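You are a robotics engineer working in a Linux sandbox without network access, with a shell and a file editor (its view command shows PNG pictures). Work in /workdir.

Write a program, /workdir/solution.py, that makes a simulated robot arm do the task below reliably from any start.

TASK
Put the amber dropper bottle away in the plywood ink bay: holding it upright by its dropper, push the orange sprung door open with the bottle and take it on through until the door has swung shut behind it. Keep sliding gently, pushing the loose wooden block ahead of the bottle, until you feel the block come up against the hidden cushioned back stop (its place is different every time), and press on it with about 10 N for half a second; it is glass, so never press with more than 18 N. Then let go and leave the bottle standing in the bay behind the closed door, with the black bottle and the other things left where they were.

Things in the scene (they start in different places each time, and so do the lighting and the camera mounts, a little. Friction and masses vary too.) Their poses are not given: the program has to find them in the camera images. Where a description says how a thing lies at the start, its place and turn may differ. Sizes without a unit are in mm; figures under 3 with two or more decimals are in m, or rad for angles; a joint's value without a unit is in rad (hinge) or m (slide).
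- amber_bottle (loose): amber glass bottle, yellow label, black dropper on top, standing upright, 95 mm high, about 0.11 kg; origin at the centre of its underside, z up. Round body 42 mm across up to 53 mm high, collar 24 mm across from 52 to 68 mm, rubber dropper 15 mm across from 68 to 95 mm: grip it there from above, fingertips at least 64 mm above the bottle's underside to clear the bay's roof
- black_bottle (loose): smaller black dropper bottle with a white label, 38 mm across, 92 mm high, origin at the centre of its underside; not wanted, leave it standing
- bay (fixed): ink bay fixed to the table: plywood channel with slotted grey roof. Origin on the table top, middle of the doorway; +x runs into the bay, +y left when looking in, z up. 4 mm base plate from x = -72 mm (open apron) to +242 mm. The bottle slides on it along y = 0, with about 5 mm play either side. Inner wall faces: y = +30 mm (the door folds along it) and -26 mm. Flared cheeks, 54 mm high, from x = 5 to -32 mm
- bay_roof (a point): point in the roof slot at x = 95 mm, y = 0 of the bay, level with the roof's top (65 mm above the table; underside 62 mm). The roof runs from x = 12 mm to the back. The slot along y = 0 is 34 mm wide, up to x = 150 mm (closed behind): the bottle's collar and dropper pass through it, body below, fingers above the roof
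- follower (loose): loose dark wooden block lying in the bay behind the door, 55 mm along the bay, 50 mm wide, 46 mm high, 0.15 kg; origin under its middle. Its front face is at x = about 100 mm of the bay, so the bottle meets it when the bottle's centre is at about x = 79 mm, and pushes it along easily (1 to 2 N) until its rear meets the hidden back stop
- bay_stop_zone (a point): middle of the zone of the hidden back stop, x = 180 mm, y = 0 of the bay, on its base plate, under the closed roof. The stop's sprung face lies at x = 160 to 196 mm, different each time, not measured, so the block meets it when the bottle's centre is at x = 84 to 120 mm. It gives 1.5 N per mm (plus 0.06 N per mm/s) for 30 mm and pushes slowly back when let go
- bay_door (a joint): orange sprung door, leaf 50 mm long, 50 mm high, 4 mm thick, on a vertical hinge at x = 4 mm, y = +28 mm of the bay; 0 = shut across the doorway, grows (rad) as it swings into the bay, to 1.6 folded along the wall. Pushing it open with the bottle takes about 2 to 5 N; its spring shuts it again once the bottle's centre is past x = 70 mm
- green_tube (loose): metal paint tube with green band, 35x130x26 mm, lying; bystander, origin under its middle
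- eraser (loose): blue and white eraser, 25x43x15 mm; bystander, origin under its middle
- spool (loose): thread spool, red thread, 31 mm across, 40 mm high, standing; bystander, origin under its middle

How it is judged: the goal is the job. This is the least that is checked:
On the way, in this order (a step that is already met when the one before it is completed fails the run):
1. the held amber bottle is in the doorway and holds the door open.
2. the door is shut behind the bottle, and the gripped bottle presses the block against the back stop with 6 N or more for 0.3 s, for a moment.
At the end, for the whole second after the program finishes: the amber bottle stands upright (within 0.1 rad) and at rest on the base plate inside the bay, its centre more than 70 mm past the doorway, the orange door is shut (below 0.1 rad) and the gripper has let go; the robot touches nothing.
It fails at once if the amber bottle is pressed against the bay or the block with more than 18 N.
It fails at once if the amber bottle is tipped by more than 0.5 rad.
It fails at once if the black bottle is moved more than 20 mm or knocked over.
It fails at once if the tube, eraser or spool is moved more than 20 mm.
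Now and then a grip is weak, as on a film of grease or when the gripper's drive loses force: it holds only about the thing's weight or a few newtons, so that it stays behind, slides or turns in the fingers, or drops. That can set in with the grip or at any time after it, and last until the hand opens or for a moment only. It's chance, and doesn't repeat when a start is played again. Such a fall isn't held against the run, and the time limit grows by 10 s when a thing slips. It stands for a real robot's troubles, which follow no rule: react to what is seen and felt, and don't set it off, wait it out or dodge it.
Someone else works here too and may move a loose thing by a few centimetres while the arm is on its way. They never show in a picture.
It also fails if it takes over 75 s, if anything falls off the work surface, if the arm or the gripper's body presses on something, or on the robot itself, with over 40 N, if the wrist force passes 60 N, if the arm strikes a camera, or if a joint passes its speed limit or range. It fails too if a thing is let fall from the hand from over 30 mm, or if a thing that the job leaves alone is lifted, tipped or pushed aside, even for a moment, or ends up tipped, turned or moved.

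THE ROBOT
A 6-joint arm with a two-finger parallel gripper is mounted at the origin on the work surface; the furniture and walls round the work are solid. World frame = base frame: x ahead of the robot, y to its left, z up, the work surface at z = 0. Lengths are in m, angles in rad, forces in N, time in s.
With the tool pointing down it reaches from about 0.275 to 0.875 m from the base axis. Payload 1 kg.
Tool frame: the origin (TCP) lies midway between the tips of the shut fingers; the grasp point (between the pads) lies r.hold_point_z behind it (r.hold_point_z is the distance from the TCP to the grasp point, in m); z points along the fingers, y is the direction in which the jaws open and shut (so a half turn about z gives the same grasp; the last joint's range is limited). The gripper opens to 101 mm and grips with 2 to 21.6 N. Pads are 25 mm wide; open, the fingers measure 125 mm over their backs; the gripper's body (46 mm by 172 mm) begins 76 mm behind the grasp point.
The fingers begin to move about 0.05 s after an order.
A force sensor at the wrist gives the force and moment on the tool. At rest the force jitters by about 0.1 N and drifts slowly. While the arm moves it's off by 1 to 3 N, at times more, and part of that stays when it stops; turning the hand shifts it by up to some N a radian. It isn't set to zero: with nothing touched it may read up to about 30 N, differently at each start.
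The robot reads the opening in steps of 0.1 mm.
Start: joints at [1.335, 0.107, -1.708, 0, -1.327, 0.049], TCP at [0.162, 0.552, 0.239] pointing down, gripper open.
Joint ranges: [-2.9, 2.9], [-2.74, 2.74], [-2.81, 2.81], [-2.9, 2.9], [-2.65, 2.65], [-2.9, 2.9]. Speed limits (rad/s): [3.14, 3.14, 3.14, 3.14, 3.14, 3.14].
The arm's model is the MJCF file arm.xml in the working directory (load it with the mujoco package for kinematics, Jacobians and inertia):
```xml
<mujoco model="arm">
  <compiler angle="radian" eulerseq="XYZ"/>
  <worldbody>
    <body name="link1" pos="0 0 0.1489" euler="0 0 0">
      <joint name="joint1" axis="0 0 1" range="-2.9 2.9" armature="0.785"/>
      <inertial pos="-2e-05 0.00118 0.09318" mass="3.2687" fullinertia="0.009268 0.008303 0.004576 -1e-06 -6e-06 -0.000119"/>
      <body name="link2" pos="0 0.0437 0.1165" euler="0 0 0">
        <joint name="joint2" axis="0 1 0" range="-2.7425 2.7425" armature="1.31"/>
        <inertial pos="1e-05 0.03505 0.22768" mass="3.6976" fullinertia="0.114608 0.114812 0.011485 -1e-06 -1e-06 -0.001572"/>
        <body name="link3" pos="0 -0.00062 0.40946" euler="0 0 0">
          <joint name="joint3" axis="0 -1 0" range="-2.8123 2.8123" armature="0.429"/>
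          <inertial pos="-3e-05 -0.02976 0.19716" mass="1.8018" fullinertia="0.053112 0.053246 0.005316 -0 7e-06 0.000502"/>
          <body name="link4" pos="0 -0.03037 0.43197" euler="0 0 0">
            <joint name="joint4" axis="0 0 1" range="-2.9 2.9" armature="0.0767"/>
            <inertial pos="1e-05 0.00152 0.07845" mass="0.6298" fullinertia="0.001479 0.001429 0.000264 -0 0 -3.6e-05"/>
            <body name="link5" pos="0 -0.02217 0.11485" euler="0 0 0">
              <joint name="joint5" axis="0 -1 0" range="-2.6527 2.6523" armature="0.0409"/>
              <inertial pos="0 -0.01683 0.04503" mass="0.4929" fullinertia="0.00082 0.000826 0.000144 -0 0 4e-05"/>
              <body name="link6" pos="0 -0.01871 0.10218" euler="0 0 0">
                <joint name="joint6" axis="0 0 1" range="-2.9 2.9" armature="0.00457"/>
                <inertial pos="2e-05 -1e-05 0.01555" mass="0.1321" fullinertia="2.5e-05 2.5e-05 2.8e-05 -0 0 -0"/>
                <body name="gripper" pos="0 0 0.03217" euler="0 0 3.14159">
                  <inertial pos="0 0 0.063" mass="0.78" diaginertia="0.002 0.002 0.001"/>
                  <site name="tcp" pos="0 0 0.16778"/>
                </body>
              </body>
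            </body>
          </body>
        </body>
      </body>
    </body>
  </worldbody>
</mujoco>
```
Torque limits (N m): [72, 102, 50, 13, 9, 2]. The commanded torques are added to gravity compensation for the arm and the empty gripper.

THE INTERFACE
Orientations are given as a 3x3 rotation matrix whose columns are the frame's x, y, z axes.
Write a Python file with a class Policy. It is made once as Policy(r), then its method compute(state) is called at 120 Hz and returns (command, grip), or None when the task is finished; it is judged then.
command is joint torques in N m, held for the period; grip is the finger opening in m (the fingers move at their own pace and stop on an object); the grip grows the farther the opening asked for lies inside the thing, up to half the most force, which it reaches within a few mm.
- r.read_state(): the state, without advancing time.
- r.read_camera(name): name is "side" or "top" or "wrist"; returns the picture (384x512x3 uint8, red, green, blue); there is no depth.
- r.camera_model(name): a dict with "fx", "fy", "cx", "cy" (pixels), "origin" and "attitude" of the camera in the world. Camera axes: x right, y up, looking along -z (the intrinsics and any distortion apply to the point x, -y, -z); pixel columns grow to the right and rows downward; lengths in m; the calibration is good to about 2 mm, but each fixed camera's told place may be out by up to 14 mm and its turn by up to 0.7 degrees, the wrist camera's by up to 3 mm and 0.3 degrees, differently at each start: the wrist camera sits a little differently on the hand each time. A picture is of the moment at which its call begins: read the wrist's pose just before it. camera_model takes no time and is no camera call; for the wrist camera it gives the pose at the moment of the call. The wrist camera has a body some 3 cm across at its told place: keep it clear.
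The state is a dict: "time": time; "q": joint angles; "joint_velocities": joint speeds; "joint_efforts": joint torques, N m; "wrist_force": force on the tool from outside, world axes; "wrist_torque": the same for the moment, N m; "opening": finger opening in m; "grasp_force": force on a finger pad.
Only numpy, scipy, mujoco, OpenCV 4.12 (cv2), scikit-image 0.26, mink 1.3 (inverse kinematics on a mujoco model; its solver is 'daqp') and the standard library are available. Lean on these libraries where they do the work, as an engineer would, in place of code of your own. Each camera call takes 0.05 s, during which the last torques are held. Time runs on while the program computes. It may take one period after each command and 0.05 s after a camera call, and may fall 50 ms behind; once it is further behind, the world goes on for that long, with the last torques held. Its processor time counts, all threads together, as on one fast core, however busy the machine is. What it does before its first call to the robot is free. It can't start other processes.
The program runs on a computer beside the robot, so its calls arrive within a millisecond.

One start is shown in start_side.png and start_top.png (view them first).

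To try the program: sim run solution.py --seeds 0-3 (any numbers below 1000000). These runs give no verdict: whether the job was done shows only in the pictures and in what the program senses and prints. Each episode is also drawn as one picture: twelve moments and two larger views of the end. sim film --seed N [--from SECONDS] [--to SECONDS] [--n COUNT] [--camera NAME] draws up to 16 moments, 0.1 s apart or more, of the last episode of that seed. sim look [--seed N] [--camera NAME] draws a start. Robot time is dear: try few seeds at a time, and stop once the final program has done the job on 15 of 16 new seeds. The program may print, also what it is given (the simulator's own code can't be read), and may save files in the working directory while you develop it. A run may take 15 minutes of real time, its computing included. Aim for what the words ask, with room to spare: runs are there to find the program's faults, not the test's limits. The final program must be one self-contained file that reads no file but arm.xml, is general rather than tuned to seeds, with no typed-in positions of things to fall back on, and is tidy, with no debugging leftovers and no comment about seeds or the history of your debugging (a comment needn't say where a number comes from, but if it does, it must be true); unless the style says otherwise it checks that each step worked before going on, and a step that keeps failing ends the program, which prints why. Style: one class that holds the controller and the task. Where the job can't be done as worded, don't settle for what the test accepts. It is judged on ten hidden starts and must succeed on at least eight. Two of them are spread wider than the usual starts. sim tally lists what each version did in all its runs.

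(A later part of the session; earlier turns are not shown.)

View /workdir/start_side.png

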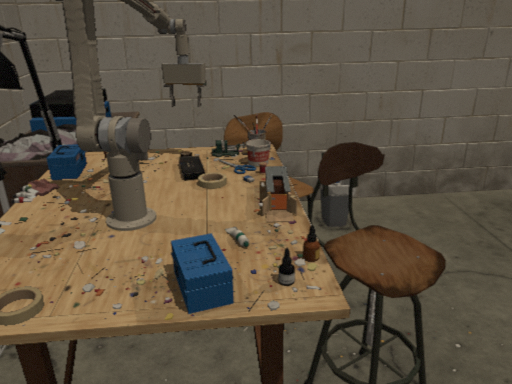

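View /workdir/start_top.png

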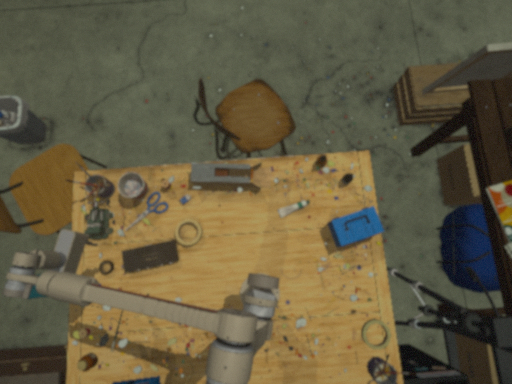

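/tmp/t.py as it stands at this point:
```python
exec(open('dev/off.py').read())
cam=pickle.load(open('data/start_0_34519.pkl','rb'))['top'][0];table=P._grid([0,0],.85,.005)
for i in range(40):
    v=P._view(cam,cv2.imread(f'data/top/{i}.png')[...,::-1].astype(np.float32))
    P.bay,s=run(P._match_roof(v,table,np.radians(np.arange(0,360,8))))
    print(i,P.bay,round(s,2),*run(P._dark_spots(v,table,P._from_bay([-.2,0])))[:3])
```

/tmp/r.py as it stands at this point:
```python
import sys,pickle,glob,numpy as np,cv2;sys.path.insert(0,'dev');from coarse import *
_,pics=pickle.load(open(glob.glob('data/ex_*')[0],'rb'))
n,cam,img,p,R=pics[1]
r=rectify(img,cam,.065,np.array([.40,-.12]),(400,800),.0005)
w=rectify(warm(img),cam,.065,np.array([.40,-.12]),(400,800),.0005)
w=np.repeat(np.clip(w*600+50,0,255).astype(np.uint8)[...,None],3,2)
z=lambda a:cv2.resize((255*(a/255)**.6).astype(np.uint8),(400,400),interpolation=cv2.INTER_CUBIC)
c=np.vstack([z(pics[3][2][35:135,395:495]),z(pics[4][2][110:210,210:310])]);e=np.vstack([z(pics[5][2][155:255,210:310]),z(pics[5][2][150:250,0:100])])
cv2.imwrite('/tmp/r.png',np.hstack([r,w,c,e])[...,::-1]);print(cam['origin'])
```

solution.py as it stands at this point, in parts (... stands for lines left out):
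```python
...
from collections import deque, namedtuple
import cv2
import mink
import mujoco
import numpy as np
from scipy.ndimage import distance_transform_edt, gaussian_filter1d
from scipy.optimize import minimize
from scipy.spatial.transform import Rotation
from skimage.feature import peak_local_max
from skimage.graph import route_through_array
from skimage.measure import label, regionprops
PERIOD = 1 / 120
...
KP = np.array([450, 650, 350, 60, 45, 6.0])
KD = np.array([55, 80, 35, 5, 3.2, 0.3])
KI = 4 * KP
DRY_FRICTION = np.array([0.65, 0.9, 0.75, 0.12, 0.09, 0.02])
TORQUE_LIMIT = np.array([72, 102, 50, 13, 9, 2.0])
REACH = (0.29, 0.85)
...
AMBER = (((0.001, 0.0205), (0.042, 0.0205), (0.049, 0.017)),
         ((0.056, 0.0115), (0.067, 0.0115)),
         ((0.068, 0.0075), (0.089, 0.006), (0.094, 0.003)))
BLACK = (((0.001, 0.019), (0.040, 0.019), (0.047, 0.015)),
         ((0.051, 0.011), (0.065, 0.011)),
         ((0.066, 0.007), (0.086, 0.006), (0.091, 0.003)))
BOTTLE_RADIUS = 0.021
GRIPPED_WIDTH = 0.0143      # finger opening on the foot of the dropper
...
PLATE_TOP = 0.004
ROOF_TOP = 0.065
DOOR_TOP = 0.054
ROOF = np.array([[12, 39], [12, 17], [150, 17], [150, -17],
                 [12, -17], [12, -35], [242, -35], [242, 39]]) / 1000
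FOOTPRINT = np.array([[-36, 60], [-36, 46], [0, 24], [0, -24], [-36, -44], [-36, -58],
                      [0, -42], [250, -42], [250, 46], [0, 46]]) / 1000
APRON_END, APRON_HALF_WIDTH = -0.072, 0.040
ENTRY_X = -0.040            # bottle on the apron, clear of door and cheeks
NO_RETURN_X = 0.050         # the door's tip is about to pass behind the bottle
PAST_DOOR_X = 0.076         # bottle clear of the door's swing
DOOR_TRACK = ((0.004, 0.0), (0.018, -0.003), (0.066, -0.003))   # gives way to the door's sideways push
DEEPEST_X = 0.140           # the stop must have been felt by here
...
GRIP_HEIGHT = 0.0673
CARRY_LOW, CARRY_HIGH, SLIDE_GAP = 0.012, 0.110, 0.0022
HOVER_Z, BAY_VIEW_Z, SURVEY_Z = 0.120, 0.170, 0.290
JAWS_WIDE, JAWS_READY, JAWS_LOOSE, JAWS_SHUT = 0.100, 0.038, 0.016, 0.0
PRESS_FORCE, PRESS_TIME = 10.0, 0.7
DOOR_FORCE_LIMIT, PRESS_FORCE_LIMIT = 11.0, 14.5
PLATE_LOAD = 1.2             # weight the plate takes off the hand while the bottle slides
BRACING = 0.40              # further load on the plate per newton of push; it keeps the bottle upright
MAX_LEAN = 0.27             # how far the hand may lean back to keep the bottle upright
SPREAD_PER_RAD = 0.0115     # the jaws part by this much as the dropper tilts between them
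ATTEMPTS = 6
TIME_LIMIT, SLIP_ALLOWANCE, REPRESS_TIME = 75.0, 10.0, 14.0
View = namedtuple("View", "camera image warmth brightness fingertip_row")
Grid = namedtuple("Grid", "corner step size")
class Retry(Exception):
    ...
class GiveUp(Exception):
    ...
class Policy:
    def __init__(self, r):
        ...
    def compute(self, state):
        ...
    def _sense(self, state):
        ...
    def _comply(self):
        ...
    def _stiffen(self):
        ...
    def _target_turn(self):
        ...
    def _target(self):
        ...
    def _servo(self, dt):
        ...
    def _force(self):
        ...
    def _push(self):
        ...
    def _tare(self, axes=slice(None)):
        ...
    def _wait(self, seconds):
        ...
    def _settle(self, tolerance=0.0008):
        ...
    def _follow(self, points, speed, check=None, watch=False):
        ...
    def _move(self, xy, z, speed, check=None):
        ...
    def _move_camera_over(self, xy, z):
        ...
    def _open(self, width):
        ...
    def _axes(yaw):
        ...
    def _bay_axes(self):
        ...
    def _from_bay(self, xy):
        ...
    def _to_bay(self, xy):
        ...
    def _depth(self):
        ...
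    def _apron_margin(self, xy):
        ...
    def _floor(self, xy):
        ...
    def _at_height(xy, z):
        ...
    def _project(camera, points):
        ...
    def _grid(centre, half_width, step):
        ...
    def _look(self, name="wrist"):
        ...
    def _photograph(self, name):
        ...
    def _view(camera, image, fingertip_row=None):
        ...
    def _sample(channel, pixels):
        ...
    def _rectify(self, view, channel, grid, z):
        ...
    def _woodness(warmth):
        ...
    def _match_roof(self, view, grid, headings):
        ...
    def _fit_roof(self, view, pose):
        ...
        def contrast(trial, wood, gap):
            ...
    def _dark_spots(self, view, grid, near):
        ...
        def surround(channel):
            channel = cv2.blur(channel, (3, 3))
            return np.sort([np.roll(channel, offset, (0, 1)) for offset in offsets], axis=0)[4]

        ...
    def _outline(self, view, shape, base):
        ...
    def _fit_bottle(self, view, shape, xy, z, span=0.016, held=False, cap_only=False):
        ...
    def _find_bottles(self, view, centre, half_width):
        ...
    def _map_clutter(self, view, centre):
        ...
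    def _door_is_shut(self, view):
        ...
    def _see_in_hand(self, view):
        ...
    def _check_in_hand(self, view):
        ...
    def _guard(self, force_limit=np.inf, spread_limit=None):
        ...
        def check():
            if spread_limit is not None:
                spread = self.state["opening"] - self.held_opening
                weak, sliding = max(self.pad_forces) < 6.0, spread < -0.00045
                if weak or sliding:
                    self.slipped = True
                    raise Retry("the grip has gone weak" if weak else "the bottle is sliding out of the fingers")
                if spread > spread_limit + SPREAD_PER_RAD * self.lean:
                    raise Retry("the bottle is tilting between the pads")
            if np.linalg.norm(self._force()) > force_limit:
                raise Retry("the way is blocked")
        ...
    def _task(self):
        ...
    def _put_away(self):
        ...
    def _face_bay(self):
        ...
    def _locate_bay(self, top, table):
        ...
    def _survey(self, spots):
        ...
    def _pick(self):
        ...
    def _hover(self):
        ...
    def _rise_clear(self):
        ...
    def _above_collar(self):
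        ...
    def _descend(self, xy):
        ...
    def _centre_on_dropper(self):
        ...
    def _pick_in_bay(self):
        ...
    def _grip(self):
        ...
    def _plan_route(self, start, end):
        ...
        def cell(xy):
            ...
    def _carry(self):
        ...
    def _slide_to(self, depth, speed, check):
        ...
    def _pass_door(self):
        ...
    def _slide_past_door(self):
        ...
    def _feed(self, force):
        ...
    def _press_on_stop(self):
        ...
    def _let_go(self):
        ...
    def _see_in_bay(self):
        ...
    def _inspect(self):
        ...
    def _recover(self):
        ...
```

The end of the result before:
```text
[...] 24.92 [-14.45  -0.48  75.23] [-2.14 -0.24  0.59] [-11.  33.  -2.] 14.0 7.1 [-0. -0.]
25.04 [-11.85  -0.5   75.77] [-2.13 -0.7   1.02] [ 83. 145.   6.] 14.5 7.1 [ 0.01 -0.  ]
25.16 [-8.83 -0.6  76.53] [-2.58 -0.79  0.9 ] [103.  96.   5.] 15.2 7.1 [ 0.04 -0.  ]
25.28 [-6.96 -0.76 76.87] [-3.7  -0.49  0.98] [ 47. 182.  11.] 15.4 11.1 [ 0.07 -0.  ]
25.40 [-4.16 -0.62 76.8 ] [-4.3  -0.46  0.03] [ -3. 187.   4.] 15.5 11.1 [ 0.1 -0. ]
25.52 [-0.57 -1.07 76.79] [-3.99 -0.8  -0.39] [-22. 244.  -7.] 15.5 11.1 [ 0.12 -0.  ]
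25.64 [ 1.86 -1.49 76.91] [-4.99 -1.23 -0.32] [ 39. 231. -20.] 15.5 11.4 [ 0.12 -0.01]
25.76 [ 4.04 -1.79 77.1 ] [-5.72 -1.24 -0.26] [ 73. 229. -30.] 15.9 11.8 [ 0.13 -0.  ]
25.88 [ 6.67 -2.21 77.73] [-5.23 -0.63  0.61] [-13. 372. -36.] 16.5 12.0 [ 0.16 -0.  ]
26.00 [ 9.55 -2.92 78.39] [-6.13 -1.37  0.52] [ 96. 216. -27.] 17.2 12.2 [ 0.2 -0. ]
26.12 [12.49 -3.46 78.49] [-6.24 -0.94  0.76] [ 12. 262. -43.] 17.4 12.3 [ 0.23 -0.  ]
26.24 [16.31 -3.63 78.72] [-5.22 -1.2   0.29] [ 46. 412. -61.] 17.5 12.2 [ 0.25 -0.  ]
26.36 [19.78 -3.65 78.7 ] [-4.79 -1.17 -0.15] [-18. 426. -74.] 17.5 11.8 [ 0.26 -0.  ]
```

```bash
cd /workdir; sed -i 's/max(self.pad_forces) < 6.0/max(self.pad_forces) < 8.0/; s/for offset in offsets\], axis=0)\[4\]/for offset in offsets], axis=0)[5]/' solution.py
cat > /tmp/t.py <<'E'
exec(open('dev/off.py').read())
ims=[]
for f in sorted(glob.glob('data/run_*.pkl')):
    R=pickle.load(open(f,'rb'));P.bay=R['bay'];P.amber=P.black=None
    pic=[p for p in R['pics'] if p[0]=='wrist' and p[3][2]>.27][0];v=view(pic);g=S.Grid(*R['clutter'][0]);c=g.corner+.36
    sp=run(P._dark_spots(v,P._grid(c,.36,.004),c));sc=np.array([[P._fit_bottle(v,k,s,0)[1] for k in (S.AMBER,S.BLACK)] for s in sp])
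    run(P._find_bottles(v,c,.36));P._map_clutter(v,c);route=P._plan_route(P.amber,P._from_bay([S.ENTRY_X,0]))
    dv=[]
    for p in R['pics']:
        if p[0]=='wrist' and .05<P._to_bay(p[3][:2])[0]<.085:
            w=view(p);edge=np.dstack(np.meshgrid(np.arange(0.002,0.0061,0.001),np.linspace(-0.016,-0.002,8)))
            r_,g_,b_=cv2.split(P._sample(w.image,P._project(w.camera,P._at_height(P._from_bay(edge),S.DOOR_TOP))));dv.append(np.median((r_-g_)/(r_+g_+b_+30),axis=0).max())
    b=[p for p in R['pics'] if p[0]=='wrist'][1]
    print(f,'amber',np.sort(sc[:,0])[::-1][:2].round(2),'black',np.sort(sc[:,1])[::-1][:2].round(2),'door',np.round(dv,2),'roof',round(run(P._fit_roof(view(b),P.bay))[1],2),len([p for p in R['pics'] if .16<p[3][2]<.18]))
    im=P._rectify(v,v.image,g,.012);im[P.clutter[1]]+=(90,0,60);im=cv2.resize(np.clip(im,0,255).astype(np.uint8),None,fx=3,fy=3);px=lambda a:np.int32((a-g.corner)/g.step*3+1)
    cv2.polylines(im,[px(P._from_bay(S.FOOTPRINT))],True,(0,0,255))
    if route is not None:
        cv2.polylines(im,[px(route)],False,(0,255,0),1)
        for q in route[::6]:cv2.circle(im,tuple(px(q)),16,(0,200,0))
    if P.black is not None:cv2.circle(im,tuple(px(P.black)),15,(255,255,255))
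    ims.append(im[:,130:410])
while len(ims)%6:ims.append(ims[0]*0)
cv2.imwrite('/tmp/r.png',np.vstack([np.hstack(ims[i:i+6]) for i in range(0,len(ims),6)])[...,::-1])
cam=pickle.load(open('data/start_0_34519.pkl','rb'))['top'][0];table=P._grid([0,0],.85,.005)
for i in range(40):
    v=P._view(cam,cv2.imread(f'data/top/{i}.png')[...,::-1].astype(np.float32));print(run(P._dark_spots(v,table,np.array([.46,-.22])))[0],end=' ')
E
python /tmp/t.py
```

View /tmp/r.png

```bash
cd /workdir; cat solution.py
```

```text
data/run_10071.pkl amber [0.78 0.21] black [0.65 0.44] door [0.28 0.28] roof 0.97 2
data/run_1452.pkl amber [0.79 0.24] black [0.65 0.43] door [0.29 0.25] roof 0.9 2
data/run_158.pkl amber [0.77 0.21] black [0.75 0.42] door [0.29 0.28] roof 0.84 2
data/run_3105.pkl amber [0.8  0.22] black [0.72 0.31] door [0.27 0.28] roof 0.96 2
data/run_3367.pkl amber [0.83 0.24] black [0.59 0.51] door [0.27 0.28] roof 0.93 2
data/run_3451.pkl amber [0.79 0.18] black [0.75 0.45] door [0.26 0.27] roof 0.92 3
data/run_3908.pkl amber [0.78 0.22] black [0.67 0.47] door [0.29 0.27] roof 0.96 2
data/run_5125.pkl amber [0.76 0.23] black [0.64 0.4 ] door [0.29 0.3 ] roof 0.97 2
data/run_630.pkl amber [0.76 0.25] black [0.73 0.35] door [0.29 0.29 0.29 0.29 0.29 0.29 0.29 0.29 0.29] roof 0.94 2
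data/run_7297.pkl amber [0.63 0.21] black [0.53 0.38] door [0.25 0.26] roof 0.93 2
data/run_7790.pkl amber [0.68 0.25] black [0.54 0.35] door [0.23 0.19] roof 0.9 2
[ 0.465 -0.405] [ 0.505 -0.245] [ 0.45 -0.22] [ 0.495 -0.38 ] [ 0.465 -0.24 ] [ 0.36 -0.27] [ 0.42 -0.3 ] [ 0.38  -0.195] [ 0.45  -0.275] [ 0.45 -0.25] [ 0.405 -0.235] [ 0.435 -0.275] [ 0.395 -0.255] [ 0.455 -0.155] [ 0.365 -0.26 ] [ 0.375 -0.215] [ 0.405 -0.29 ] [ 0.42  -0.165] [ 0.485 -0.28 ] [ 0.43 -0.09] [ 0.475 -0.25 ] [ 0.465 -0.35 ] [ 0.455 -0.225] [ 0.4  -0.25] [ 0.415 -0.275] [ 0.45 -0.4 ] [ 0.495 -0.1  ] [ 0.46  -0.275] [ 0.44  -0.245] [ 0.42  -0.085] [ 0.44 -0.39] [ 0.39  -0.195] [ 0.485 -0.285] [ 0.445 -0.12 ] [ 0.445 -0.36 ] [ 0.385 -0.285] [ 0.34  -0.285] [ 0.365 -0.375] [ 0.42  -0.235] [ 0.53  -0.285]
```

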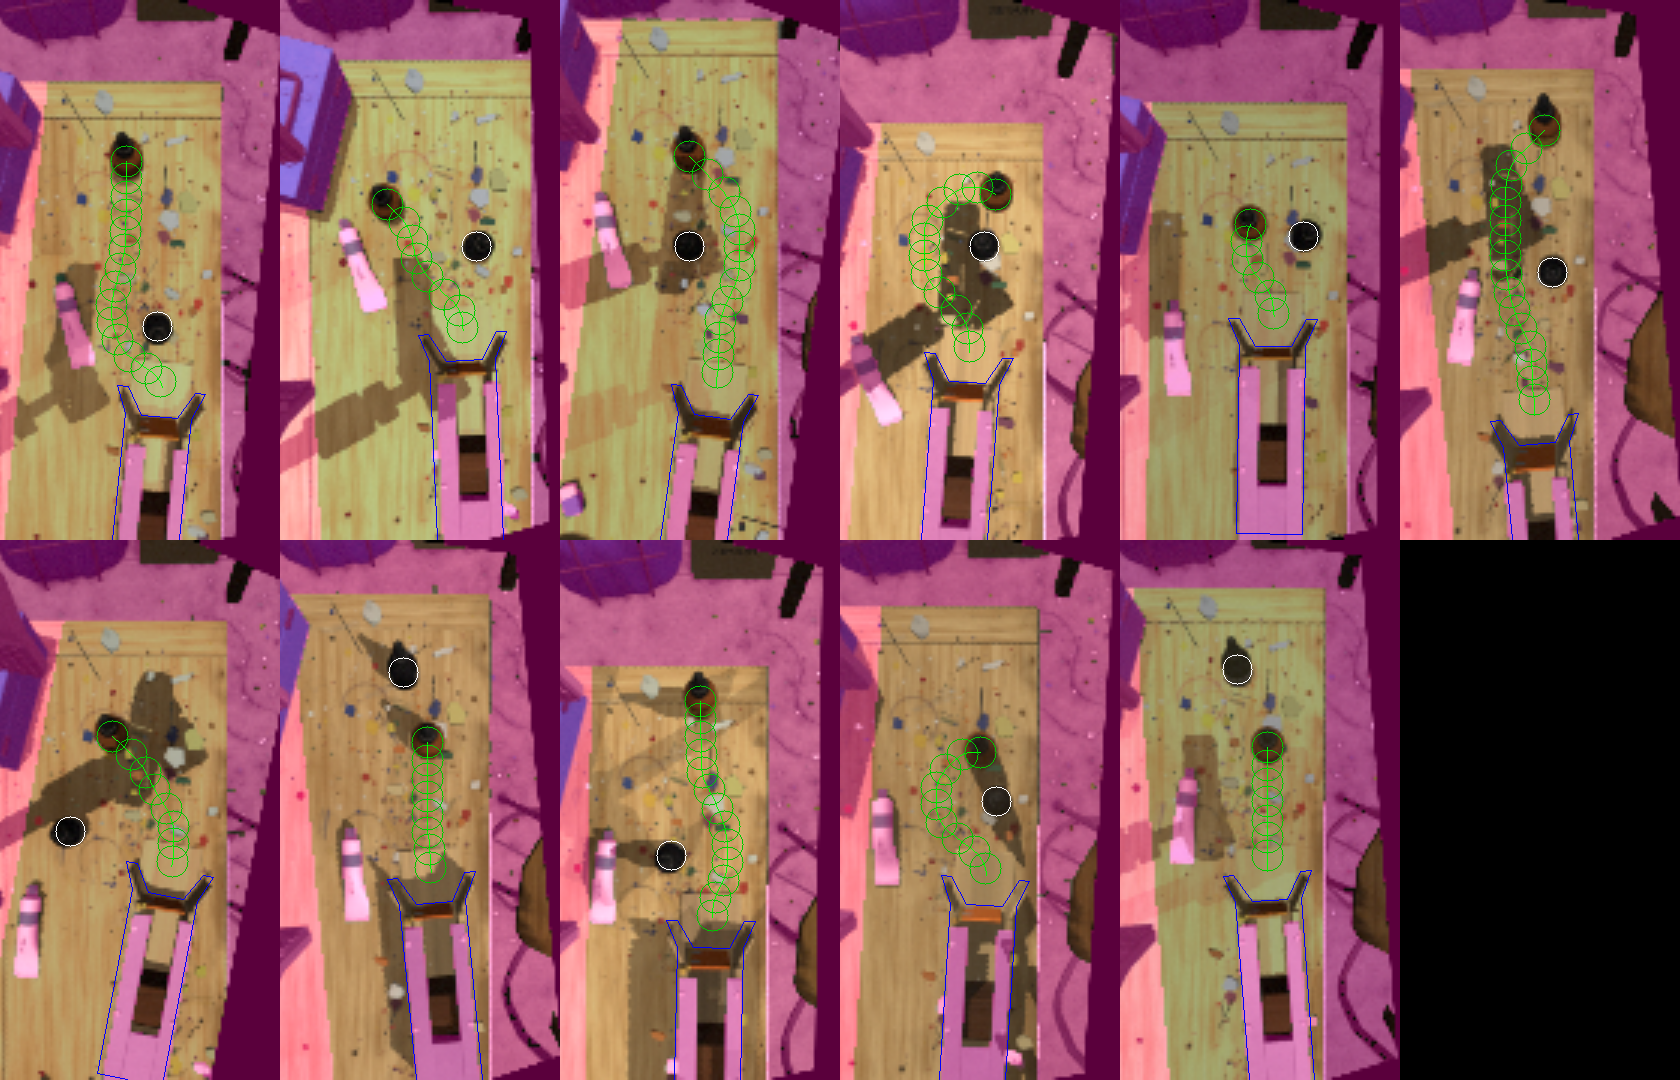

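```text
"""Put the amber dropper bottle away in the ink bay.

The top camera gives rough places and the wrist camera exact ones.  The short, tapered
dropper alone cannot keep the bottle upright against the door, so it is gripped with
the jaws in line with the bay and the fingertips seated on top of the collar.  The
bottle is carried low, round the other things, slid in through the door and pressed
on the back stop under force control.  A failing grip shows in the finger opening,
the pad force or the wrist picture; the bottle is then stood down and gripped afresh.

The task is a generator: each `yield` hands one control period to the arm's servo.
"""
from collections import deque, namedtuple

import cv2
import mink
import mujoco
import numpy as np
from scipy.ndimage import distance_transform_edt, gaussian_filter1d
from scipy.optimize import minimize
from scipy.spatial.transform import Rotation
from skimage.feature import peak_local_max
from skimage.graph import route_through_array
from skimage.measure import label, regionprops

PERIOD = 1 / 120

# Joint servo.  The joints are elastic, which limits the gains.
KP = np.array([450, 650, 350, 60, 45, 6.0])
KD = np.array([55, 80, 35, 5, 3.2, 0.3])
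KI = 4 * KP
DRY_FRICTION = np.array([0.65, 0.9, 0.75, 0.12, 0.09, 0.02])
TORQUE_LIMIT = np.array([72, 102, 50, 13, 9, 2.0])
REACH = (0.29, 0.85)

# Bottle outlines as (height, radius) rings: body, collar, dropper.
AMBER = (((0.001, 0.0205), (0.042, 0.0205), (0.049, 0.017)),
         ((0.056, 0.0115), (0.067, 0.0115)),
         ((0.068, 0.0075), (0.089, 0.006), (0.094, 0.003)))
BLACK = (((0.001, 0.019), (0.040, 0.019), (0.047, 0.015)),
         ((0.051, 0.011), (0.065, 0.011)),
         ((0.066, 0.007), (0.086, 0.006), (0.091, 0.003)))
BOTTLE_RADIUS = 0.021
GRIPPED_WIDTH = 0.0143      # finger opening on the foot of the dropper

# The bay, in its own frame.
PLATE_TOP = 0.004
ROOF_TOP = 0.065
DOOR_TOP = 0.054
ROOF = np.array([[12, 39], [12, 17], [150, 17], [150, -17],
                 [12, -17], [12, -35], [242, -35], [242, 39]]) / 1000
FOOTPRINT = np.array([[-36, 60], [-36, 46], [0, 24], [0, -24], [-36, -44], [-36, -58],
                      [0, -42], [250, -42], [250, 46], [0, 46]]) / 1000
APRON_END, APRON_HALF_WIDTH = -0.072, 0.040
ENTRY_X = -0.040            # bottle on the apron, clear of door and cheeks
NO_RETURN_X = 0.050         # the door's tip is about to pass behind the bottle
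PAST_DOOR_X = 0.076         # bottle clear of the door's swing
DOOR_TRACK = ((0.004, 0.0), (0.018, -0.003), (0.066, -0.003))   # gives way to the door's sideways push
DEEPEST_X = 0.140           # the stop must have been felt by here

# Heights: of the fingertips above the bottle's underside, of the underside when
# carried, and of the fingertips above the table for the various views.
GRIP_HEIGHT = 0.0673
CARRY_LOW, CARRY_HIGH, SLIDE_GAP = 0.012, 0.110, 0.0022
HOVER_Z, BAY_VIEW_Z, SURVEY_Z = 0.120, 0.170, 0.290

JAWS_WIDE, JAWS_READY, JAWS_LOOSE, JAWS_SHUT = 0.100, 0.038, 0.016, 0.0
PRESS_FORCE, PRESS_TIME = 10.0, 0.7
DOOR_FORCE_LIMIT, PRESS_FORCE_LIMIT = 11.0, 14.5
PLATE_LOAD = 1.2             # weight the plate takes off the hand while the bottle slides
BRACING = 0.40              # further load on the plate per newton of push; it keeps the bottle upright
MAX_LEAN = 0.27             # how far the hand may lean back to keep the bottle upright
SPREAD_PER_RAD = 0.0115     # the jaws part by this much as the dropper tilts between them
ATTEMPTS = 6
TIME_LIMIT, SLIP_ALLOWANCE, REPRESS_TIME = 75.0, 10.0, 14.0

View = namedtuple("View", "camera image warmth brightness fingertip_row")
Grid = namedtuple("Grid", "corner step size")


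class Retry(Exception):
    """A step went wrong in a way that another attempt may put right."""


class GiveUp(Exception):
    """The job cannot be finished."""


class Policy:
    def __init__(self, r):
        cv2.setNumThreads(1)
        self.r = r
        self.model = mujoco.MjModel.from_xml_path("arm.xml")
        self.data = mujoco.MjData(self.model)
        self.ik = mink.Configuration(self.model)
        self.ik_task = mink.FrameTask("tcp", "site", position_cost=1.0, orientation_cost=0.3)
        self.ik_limits = [mink.ConfigurationLimit(self.model)]

        self.time = None
        self.integral = np.zeros(6)
        self.speed_ref = np.zeros(6)
        self.accel_ref = np.zeros(6)
        self.coasting = False       # the next torque will be held during a picture
        self.plate_load = None      # upward force beyond which the hand gives way
        self.rise = 0.0             # how far it has given way
        self.lean = 0.0             # backward lean of the hand along the bay
        self.jaws = JAWS_WIDE
        self.forces = deque(maxlen=24)
        self.pad_forces = deque(maxlen=6)
        self.force_zero = np.zeros(3)

        self.bay = None             # x, y, heading
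        self.hand_yaw = None
        self.amber = None           # x, y
        self.black = None
        self.clutter = None         # Grid and mask of what a carried bottle must avoid
        self.in_hand = None         # bottle's x, y from the TCP, as seen when gripped
        self.held_opening = None
        self.slipped = False
        self.inside = False         # the bottle is past the door
        self.task = self._task()

    # ------------------------------------------------------------------ control

    def compute(self, state):
        self._sense(state)
        try:
            next(self.task)
        except StopIteration:
            return None
        self._comply()
        return self._servo(self.dt), self.jaws

    def _sense(self, state):
        self.state = state
        self.data.qpos[:] = state["q"]
        mujoco.mj_forward(self.model, self.data)
        self.tcp = self.data.site("tcp").xpos.copy()
        self.attitude = self.data.site("tcp").xmat.reshape(3, 3).copy()
        self.forces.append(np.array(state["wrist_force"]))
        self.pad_forces.append(state["grasp_force"])
        if self.time is None:
            self.time = state["time"] - PERIOD
            self.ik.update(np.array(state["q"]))
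            self.goal, self.goal_turn = self.tcp.copy(), Rotation.from_matrix(self.attitude)
        self.dt = max(state["time"] - self.time, PERIOD)
        self.time = state["time"]

    def _comply(self):
        """Keep a bottle that is pushed along the bay upright, and keep it from wedging.

        Under load the dropper tilts between the pads, which shows in the opening: the hand
        leans back by as much.  It also gives way upwards when the plate pushes too hard.
        """
        if self.plate_load is None:
            return
        tilt = np.clip((self.state["opening"] - self.held_opening) / SPREAD_PER_RAD, 0, MAX_LEAN)
        self.lean += np.clip(5 * (tilt - self.lean), -0.3, 0.3) * self.dt
        self.rise = np.clip(self.rise + 0.003 * (self._force()[2] - self.plate_load) * self.dt, 0, 0.007)

    def _stiffen(self):
        """Stop complying and stay in the present pose."""
        self.goal, self.goal_turn = self._target(), self._target_turn()
        self.rise, self.lean, self.plate_load = 0.0, 0.0, None

    def _target_turn(self):
        if not self.lean:
            return self.goal_turn
        return Rotation.from_rotvec([*(-self.lean * self._bay_axes()[1]), 0.0]) * self.goal_turn

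    def _target(self):
        """The TCP's wanted place; the hand leans about its rear fingertip, which lifts the TCP."""
        return self.goal + [0, 0, self.rise + 0.010 * self.lean]

    def _servo(self, dt):
        """Joint PID with inertia and friction feed-forward, following the goal pose."""
        self.ik_task.set_target(mink.SE3.from_rotation_and_translation(
            mink.SO3.from_matrix(self._target_turn().as_matrix()), self._target()))
        speed = mink.solve_ik(self.ik, [self.ik_task], dt, "daqp", damping=1e-6, limits=self.ik_limits)
        self.ik.integrate_inplace(speed, dt)
        self.accel_ref += 0.3 * (np.clip((speed - self.speed_ref) / dt, -6, 6) - self.accel_ref)
        self.speed_ref = speed

        error = self.ik.q - self.state["q"]
        self.integral = np.clip(self.integral + KI * error * PERIOD, -0.6 * TORQUE_LIMIT, 0.6 * TORQUE_LIMIT)
        inertial = np.zeros(6)
        mujoco.mj_mulM(self.model, self.data, inertial, self.accel_ref)
        torque = KP * error + self.integral + inertial + DRY_FRICTION * np.tanh(speed / 0.01)
        if not self.coasting:
            torque += KD * (speed - self.state["joint_velocities"])
        return np.clip(torque, -TORQUE_LIMIT, TORQUE_LIMIT)

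    def _force(self):
        """Smoothed force on the tool since the last tare."""
        return np.mean(list(self.forces)[-5:], axis=0) - self.force_zero

    def _push(self):
        """Force with which the hand pushes into the bay."""
        return -self._force()[:2] @ self._bay_axes()[0]

    def _tare(self, axes=slice(None)):
        yield from self._wait(0.3)
        self.force_zero[axes] = np.mean(self.forces, axis=0)[axes]

    def _wait(self, seconds):
        end = self.time + seconds
        while self.time < end:
            yield

    def _settle(self, tolerance=0.0008):
        end = self.time + 1.0
        yield from self._wait(0.15)
        while self.time < end and np.linalg.norm(self._target() - self.tcp) > tolerance:
            yield

    def _follow(self, points, speed, check=None, watch=False):
        """Run the TCP along a polyline, turning to the working yaw on the way.

        `check` is called every period and may raise Retry; with `watch`, the held
        bottle is also looked at a few times a second.
        """
        path = np.vstack([self.goal, points])
        along = np.r_[0, np.cumsum(np.linalg.norm(np.diff(path, axis=0), axis=1))]
        start_turn = self.goal_turn
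        turn = (Rotation.from_euler("xz", [np.pi, self.hand_yaw]) * start_turn.inv()).as_rotvec()
        ramp = min(0.1 + 1.8 * np.sqrt(along[-1]), 0.3 + 1.2 * speed)
        cruise = max(along[-1] / speed, np.linalg.norm(turn), ramp)
        clock = np.linspace(0, cruise + ramp, 400)
        pace = np.sin(np.pi / 2 * np.clip(np.minimum(clock, clock[-1] - clock) / ramp, 0, 1)) ** 2
        progress = np.cumsum(pace) / pace.sum()
        start = looked = self.time
        share = 0.0
        while share < 1 - 1e-9:
            share = np.interp(self.time - start, clock, progress)
            self.goal = np.array([np.interp(share * along[-1], along, axis) for axis in path.T])
            self.goal_turn = Rotation.from_rotvec(share * turn) * start_turn
            if self.coasting:
                self._check_in_hand(self._photograph("wrist"))
                looked = self.time
            elif watch and self.time > looked + 0.45:
                self.coasting = True
            yield
            if check:
                check()
        self.coasting = False

    def _move(self, xy, z, speed, check=None):
        if not REACH[0] - 0.015 < np.linalg.norm(xy) < REACH[1]:
            raise GiveUp(f"the place {np.round(xy, 3)} is out of reach")
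        yield from self._follow([[*xy, z]], speed, check)

    def _move_camera_over(self, xy, z):
        camera = self.r.camera_model("wrist")["origin"]
        ahead = ((camera - self.tcp) @ self.attitude)[0]
        place = xy - ahead * self._axes(self.hand_yaw)[0]
        place *= np.clip(np.linalg.norm(place), *REACH) / np.linalg.norm(place)
        if np.linalg.norm(place - self.goal[:2]) > 0.08:
            yield from self._move(place, max(z, self.goal[2]), 0.35)
        yield from self._move(place, z, 0.2)
        yield from self._settle(0.002)

    def _open(self, width):
        self.jaws = width
        end = self.time + 2.0
        while self.state["opening"] < width - 0.003:
            if self.time > end:
                raise GiveUp("the fingers do not open")
            yield

    # ----------------------------------------------------------------- geometry

    @staticmethod
    def _axes(yaw):
        """Rows: the x and y axes of a frame turned by yaw."""
        return np.array([[np.cos(yaw), np.sin(yaw)], [-np.sin(yaw), np.cos(yaw)]])

    def _bay_axes(self):
        return self._axes(self.bay[2])

    def _from_bay(self, xy):
        return self.bay[:2] + np.asarray(xy) @ self._bay_axes()

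    def _to_bay(self, xy):
        return (xy - self.bay[:2]) @ self._bay_axes().T

    def _depth(self):
        """How far the held bottle is past the doorway."""
        return self._to_bay(self.tcp[:2] + self.in_hand)[0]

    def _apron_margin(self, xy):
        """How far a place lies inside the base plate's outline (negative: outside)."""
        x, y = self._to_bay(xy)
        return min(x - APRON_END, APRON_HALF_WIDTH - abs(y))

    def _floor(self, xy):
        return PLATE_TOP if self._apron_margin(xy) > 0 else 0.0

    @staticmethod
    def _at_height(xy, z):
        return np.concatenate([xy, np.full(xy.shape[:-1] + (1,), z)], axis=-1)

    @staticmethod
    def _project(camera, points):
        x, y, z = np.moveaxis((points - camera["origin"]) @ camera["attitude"], -1, 0)
        return np.stack([camera["cx"] - camera["fx"] * x / z, camera["cy"] + camera["fy"] * y / z], axis=-1)

    @staticmethod
    def _grid(centre, half_width, step):
        return Grid(np.asarray(centre) - half_width, step, int(2 * half_width / step))

    # ------------------------------------------------------------------- vision

    def _look(self, name="wrist"):
        """Take a picture, leaving damping out of the torque that is held meanwhile."""
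        self.coasting = True
        yield
        view = self._photograph(name)
        yield
        return view

    def _photograph(self, name):
        camera = self.r.camera_model(name)
        image = self.r.read_camera(name).astype(np.float32)
        self.coasting = False
        fingertip_row = None
        if name == "wrist":
            fingertip_row = int(self._project(camera, self.tcp + 0.0135 * self.attitude[:, 0])[1])
        return self._view(camera, image, fingertip_row)

    @staticmethod
    def _view(camera, image, fingertip_row=None):
        """Warmth (red over blue) tells wood and amber from grey and black, even in shadow."""
        red, green, blue = cv2.split(image)
        warmth = (red - blue) / (red + green + blue + 30)
        return View(camera, image, warmth, np.log(green + 10), fingertip_row)

    @staticmethod
    def _sample(channel, pixels):
        return cv2.remap(channel, np.atleast_3d(pixels).astype(np.float32), None,
                         cv2.INTER_LINEAR, borderMode=cv2.BORDER_REPLICATE)

    def _rectify(self, view, channel, grid, z):
        """Resample a picture on a level grid at height z; what is not seen is zero."""
        cells = np.float32([[0, 0], [1, 0], [1, 1], [0, 1]]) * grid.size
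        pixels = self._project(view.camera, self._at_height(grid.corner + cells * grid.step, z))
        warp = cv2.getPerspectiveTransform(cells, np.float32(pixels))
        return cv2.warpPerspective(channel, warp, (grid.size, grid.size),
< truncated lines 347-532 >
...     if spread > spread_limit + SPREAD_PER_RAD * self.lean:
                    raise Retry("the bottle is tilting between the pads")
            if np.linalg.norm(self._force()) > force_limit:
                raise Retry("the way is blocked")
        return check

    # --------------------------------------------------------------------- task

    def _task(self):
        try:
            yield from self._wait(0.5)
            top = yield from self._look("top")
            table = self._grid([0.0, 0.0], REACH[1], 0.005)
            yield from self._locate_bay(top, table)
            spots = yield from self._dark_spots(top, table, self._from_bay([-0.2, 0.0]))
            yield from self._survey(spots)
            yield from self._put_away()
            print("Done: the bottle stands in the bay behind the closed door.")
        except GiveUp as reason:
            print(f"Stopped: {reason}.")
            if self.jaws != JAWS_SHUT:
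                yield from self._rise_clear()

    def _put_away(self):
        for _ in range(ATTEMPTS):
            try:
                if self.inside:
                    yield from self._pick_in_bay()
                else:
                    yield from self._pick()
                    yield from self._carry()
                    yield from self._pass_door()
                yield from self._press_on_stop()
                yield from self._let_go()
                yield from self._inspect()
                return
            except Retry as reason:
                print(f"At {self.time:.1f} s {reason}.")
                self.coasting = False
                yield from self._recover()
            if self.inside and self.time + REPRESS_TIME > TIME_LIMIT + SLIP_ALLOWANCE * self.slipped:
                raise GiveUp("the bottle is in the bay, but there is no time left to press again")
        raise GiveUp(f"all {ATTEMPTS} attempts went wrong")

    def _face_bay(self):
        """Jaws in line with the bay, camera on the side away from the base."""
        side = np.sign(self._bay_axes()[1] @ self.bay[:2])
        self.hand_yaw = self.bay[2] + side * np.pi / 2

    def _locate_bay(self, top, table):
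        self.bay, score = yield from self._match_roof(top, table, np.radians(np.arange(0, 360, 8)))
        if score < 0.45:
            raise GiveUp("the top camera does not show the bay")
        for attempt in range(4):
            self._face_bay()
            middle = self._from_bay([0.10, 0.0])
            yield from self._move_camera_over(middle, BAY_VIEW_Z)
            view = yield from self._look()
            pose = self.bay
            if attempt % 2 == 0:
                pose, _ = yield from self._match_roof(view, self._grid(middle, 0.24, 0.003),
                                                      self.bay[2] + np.linspace(-0.16, 0.16, 9))
            pose, contrast = yield from self._fit_roof(view, pose)
            change = np.abs(pose - self.bay)
            if contrast > 0.6:
                self.bay = pose
                if attempt > 0 and np.all(change < [0.002, 0.002, 0.015]):
                    self._face_bay()
                    return
        raise GiveUp("the wrist camera gives no steady fix on the bay")

    def _survey(self, spots):
        """Look down on the ground between the bay and each likely spot until the bottle is found."""
        entry = self._from_bay([ENTRY_X, 0.0])
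        spots = deque(spots)
        for _ in range(5):
            if not spots:
                break
            spot = spots.popleft()
            centre = (spot + entry) / 2
            yield from self._move_camera_over(centre + 0.015 * self._axes(self.hand_yaw)[0], SURVEY_Z)
            view = yield from self._look()
            if (yield from self._find_bottles(view, centre, 0.36)):
                if np.linalg.norm(self.amber - spot) > 0.10:
                    spots.appendleft(self.amber)
                    continue
                self._map_clutter(view, centre)
                yield from self._wait(3 * PERIOD)
                return
        raise GiveUp("the amber bottle is nowhere to be seen standing")

    def _pick(self):
        """Grip the bottle, from where the fingers are if they are still round its dropper."""
        if self.goal[2] > HOVER_Z - 0.02 or not (yield from self._centre_on_dropper()):
            yield from self._hover()
            yield from self._descend(self.amber)
            if not (yield from self._centre_on_dropper()):
                raise Retry("the dropper is not between the fingers")
        yield from self._grip()

    def _hover(self):
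        """Get above the bottle, which may have been moved since it was last seen."""
        yield from self._rise_clear()
        self.jaws = JAWS_WIDE
        for _ in range(5):
            yield from self._move(self.amber, HOVER_Z, 0.25)
            yield from self._settle(0.0015)
            view = yield from self._look()
            if not (yield from self._find_bottles(view, self.amber, 0.16)):
                yield from self._survey([self.amber])
            elif np.linalg.norm(self.amber - self.tcp[:2]) < 0.015:
                return
        raise Retry("the bottle is not where it was seen")

    def _rise_clear(self):
        if self.goal[2] < HOVER_Z - 0.001:
            yield from self._move(self.goal[:2], HOVER_Z, 0.1)

    def _above_collar(self):
        return self._floor(self.amber) + GRIP_HEIGHT + 0.004

    def _descend(self, xy):
        """Bring the open fingers down round the dropper, to just above the collar."""
        self.jaws = JAWS_READY
        yield from self._move(xy, HOVER_Z - 0.012, 0.1)
        yield from self._tare()
        yield from self._move(xy, self._above_collar(), 0.06, self._guard(5.0))

    def _centre_on_dropper(self):
        """Take a close look; if the dropper is between the fingers, centre on it and return True."""
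        yield from self._settle(0.0015)
        view = yield from self._look()
        xy, score = self._fit_bottle(view, AMBER, self.tcp[:2], self._floor(self.amber), span=0.012, held=True)
        if score < 0.38 or np.linalg.norm(xy - self.tcp[:2]) > 0.011:
            return False
        self.amber, self.in_hand = xy, np.zeros(2)
        yield from self._move(self.goal[:2], self._above_collar(), 0.05)
        yield from self._move(xy, self._above_collar(), 0.05)
        return True

    def _pick_in_bay(self):
        yield from self._see_in_bay()
        yield from self._move(self.amber - self.in_hand, HOVER_Z, 0.15)
        yield from self._descend(self.amber - self.in_hand)
        yield from self._grip()
        yield from self._slide_past_door()

    def _grip(self):
        """Close loosely round the dropper, feel down onto the collar, then squeeze."""
        self.jaws = JAWS_LOOSE
        yield from self._wait(0.1)
        yield from self._tare()
        while self._force()[2] < 3.5:
            if self.tcp[2] < self._floor(self.amber) + GRIP_HEIGHT - 0.005:
                raise Retry("the fingertips have missed the collar")
            self.goal = self.goal - [0, 0, 0.008 * self.dt]
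            yield
        self.goal = np.array([*self.goal[:2], self.tcp[2]])
        self.jaws = JAWS_SHUT
        yield from self._wait(0.35)
        self.held_opening = self.state["opening"]
        if abs(self.held_opening - GRIPPED_WIDTH) > 0.0015:
            raise Retry("the fingers have not closed on the foot of the dropper")
        self._guard(spread_limit=0.001)()

    def _plan_route(self, start, end):
        """A low route that keeps well clear of everything, or None if there is no room."""
        grid, clutter = self.clutter

        def cell(xy):
            return np.clip(np.round((xy - grid.corner) / grid.step), 0, grid.size - 1).astype(np.int32)

        blocked = np.uint8(clutter)
        cv2.fillPoly(blocked, [cell(self._from_bay(FOOTPRINT))], 1)
        places = grid.corner + np.dstack(np.meshgrid(*[np.arange(grid.size) * grid.step] * 2))
        room = distance_transform_edt(blocked == 0) * grid.step
        if self.black is not None:
            room = np.minimum(room, np.linalg.norm(places - self.black, axis=-1) - BOTTLE_RADIUS)
        room = np.minimum(room - BOTTLE_RADIUS, np.linalg.norm(places, axis=-1) - REACH[0])
        cost = 1 + 5 * np.exp(np.minimum((0.015 - room) / 0.006, 10))
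        cells, _ = route_through_array(cost, tuple(cell(start)[::-1]), tuple(cell(end)[::-1]))
        cells = np.array(cells)
        gaps = room[tuple(cells.T)]
        if gaps.min() < min(0.005, gaps[0] - 0.001, gaps[-1] - 0.001):
            return None
        route = np.vstack([start, places[tuple(cells[1:-1].T)], end])
        mirrored = np.pad(route, ((12, 12), (0, 0)), mode="reflect", reflect_type="odd")
        return gaussian_filter1d(mirrored, 3, axis=0)[12:-12]

    def _carry(self):
        """Lift the bottle a little and take it over the apron, watching that it comes along."""
        entry = self._from_bay([ENTRY_X, 0.0])
        low, high = CARRY_LOW + GRIP_HEIGHT, CARRY_HIGH + GRIP_HEIGHT
        holding = self._guard(spread_limit=0.0015)
        yield from self._move(self.goal[:2], low, 0.04, holding)
        yield from self._settle(0.0015)
        self.in_hand, score = self._see_in_hand((yield from self._look()))
        holding()
        if score < 0.25:
            raise Retry("the bottle is not seen in the hand")
        route = self._plan_route(self.goal[:2] + self.in_hand, entry)
        yield from self._tare()
        if route is None:
            yield from self._move(self.goal[:2], high, 0.10, holding)
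            yield from self._move(entry - self.in_hand, high, 0.2)
            yield from self._move(entry - self.in_hand, low, 0.08, self._guard(7.0, 0.0015))
        else:
            yield from self._follow(self._at_height(route - self.in_hand, low), 0.08,
                                    self._guard(7.0, 0.0015), watch=True)
        if -BOTTLE_RADIUS < self._apron_margin(self.amber) < 0.003:
            raise Retry("the bottle may be held askew, having stood on the apron's edge")

    def _slide_to(self, depth, speed, check):
        """Move the bottle along the bay, just clear of the plate."""
        track = [point for point in DOOR_TRACK if self._depth() < point[0] < depth] + [(depth, 0.0)]
        points = self._at_height(self._from_bay(track) - self.in_hand, PLATE_TOP + SLIDE_GAP + GRIP_HEIGHT)
        yield from self._follow(points, speed, check)

    def _pass_door(self):
        yield from self._slide_to(ENTRY_X, 0.03, self._guard(8.0, 0.0015))
        yield from self._settle()
        self._check_in_hand((yield from self._look()))
        yield from self._tare()
        yield from self._slide_past_door()

    def _slide_past_door(self):
        """Slide on until the door is free of the bottle, and see that it has shut."""
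        self.plate_load = PLATE_LOAD
        for depth in (PAST_DOOR_X, PAST_DOOR_X + 0.006):
            yield from self._slide_to(max(depth, self._depth()), 0.022, self._guard(DOOR_FORCE_LIMIT, 0.002))
            yield from self._settle()
            if self.inside and self._depth() > PAST_DOOR_X + 0.01:
                return              # too far in to see the door, or to hold it
            self.inside = True
            for _ in range(4):
                if self._door_is_shut((yield from self._look())):
                    return
                yield from self._wait(0.25)
        raise Retry("the door has not shut behind the bottle")

    def _feed(self, force):
        """One period of sliding along the bay so as to push with the given force."""
        self.plate_load = PLATE_LOAD + BRACING * max(min(self._push(), force), 0)
        speed = np.clip(0.002 * (force - self._push()), -0.014, 0.014)
        self.goal = self.goal + speed * self.dt * np.array([*self._bay_axes()[0], 0.0])
        yield

    def _press_on_stop(self):
        """Push the block along until the stop is felt, then hold the wanted force on it."""
        yield from self._tare(axes=[0, 1])
        drop = SLIDE_GAP + 0.001
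        self.goal, self.rise = self.goal - [0, 0, drop], self.rise + drop
        check = self._guard(PRESS_FORCE_LIMIT, 0.003)
        pressed, end = 0.0, self.time + 12.0
        while pressed < PRESS_TIME:
            check()
            if self._depth() > DEEPEST_X or self.time > end:
                raise Retry("there is no steady press on the back stop")
            pressed = pressed + self.dt if abs(self._push() - PRESS_FORCE) < 1.3 else 0.0
            yield from self._feed(PRESS_FORCE)
        print(f"Pressed with {self._push():.1f} N, {1000 * self._depth():.0f} mm into the bay.")

    def _let_go(self):
        """Ease off the back stop if it pushes, stand the bottle down and open."""
        if self.inside:
            end = self.time + 3.0
            while self._push() > 3.0 and self._depth() > PAST_DOOR_X and self.time < end:
                yield from self._feed(-1.0)
        if self.plate_load is None:
            yield from self._tare()
        else:
            yield from self._wait(0.3)
        self._stiffen()
        self.amber = self.tcp[:2] + self.in_hand
        standing = self._floor(self.amber) + GRIP_HEIGHT
        while self.goal[2] > standing and self._force()[2] < 2.0:
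            self.goal = self.goal - [0, 0, 0.02 * self.dt]
            yield
        yield from self._open(JAWS_READY)
        yield from self._wait(0.15)

    def _see_in_bay(self):
        """Find the bottle by its cap, looking straight down through the slot."""
        yield from self._rise_clear()
        yield from self._move_camera_over(self._from_bay([0.06, 0.0]), HOVER_Z + 0.02)
        view = yield from self._look()
        self.amber, score = self._fit_bottle(view, AMBER, self.amber, PLATE_TOP, span=0.024, cap_only=True)
        if score < 0.35:
            raise GiveUp("the bottle is not seen standing in the bay")
        return view

    def _inspect(self):
        view = yield from self._see_in_bay()
        if self._to_bay(self.amber)[0] < 0.073 or not self._door_is_shut(view):
            raise Retry("the bottle is not well behind a shut door")

    def _recover(self):
        """Get the bottle clear of the door, forwards or backwards, and let go for a fresh grip."""
        if self.jaws != JAWS_SHUT:
            yield from self._open(JAWS_READY)
            yield from self._rise_clear()
            return
        depth = self._depth() if self._apron_margin(self.tcp[:2]) > 0 else -np.inf
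        self.inside = self.inside or depth > NO_RETURN_X
        if ENTRY_X + 0.01 < depth < PAST_DOOR_X + 0.003:
            try:
                yield from self._slide_to(PAST_DOOR_X + 0.004 if self.inside else ENTRY_X, 0.04,
                                          self._guard(PRESS_FORCE_LIMIT))
            except Retry:
                raise GiveUp("the bottle is stuck in the doorway") from None
        yield from self._let_go()
```

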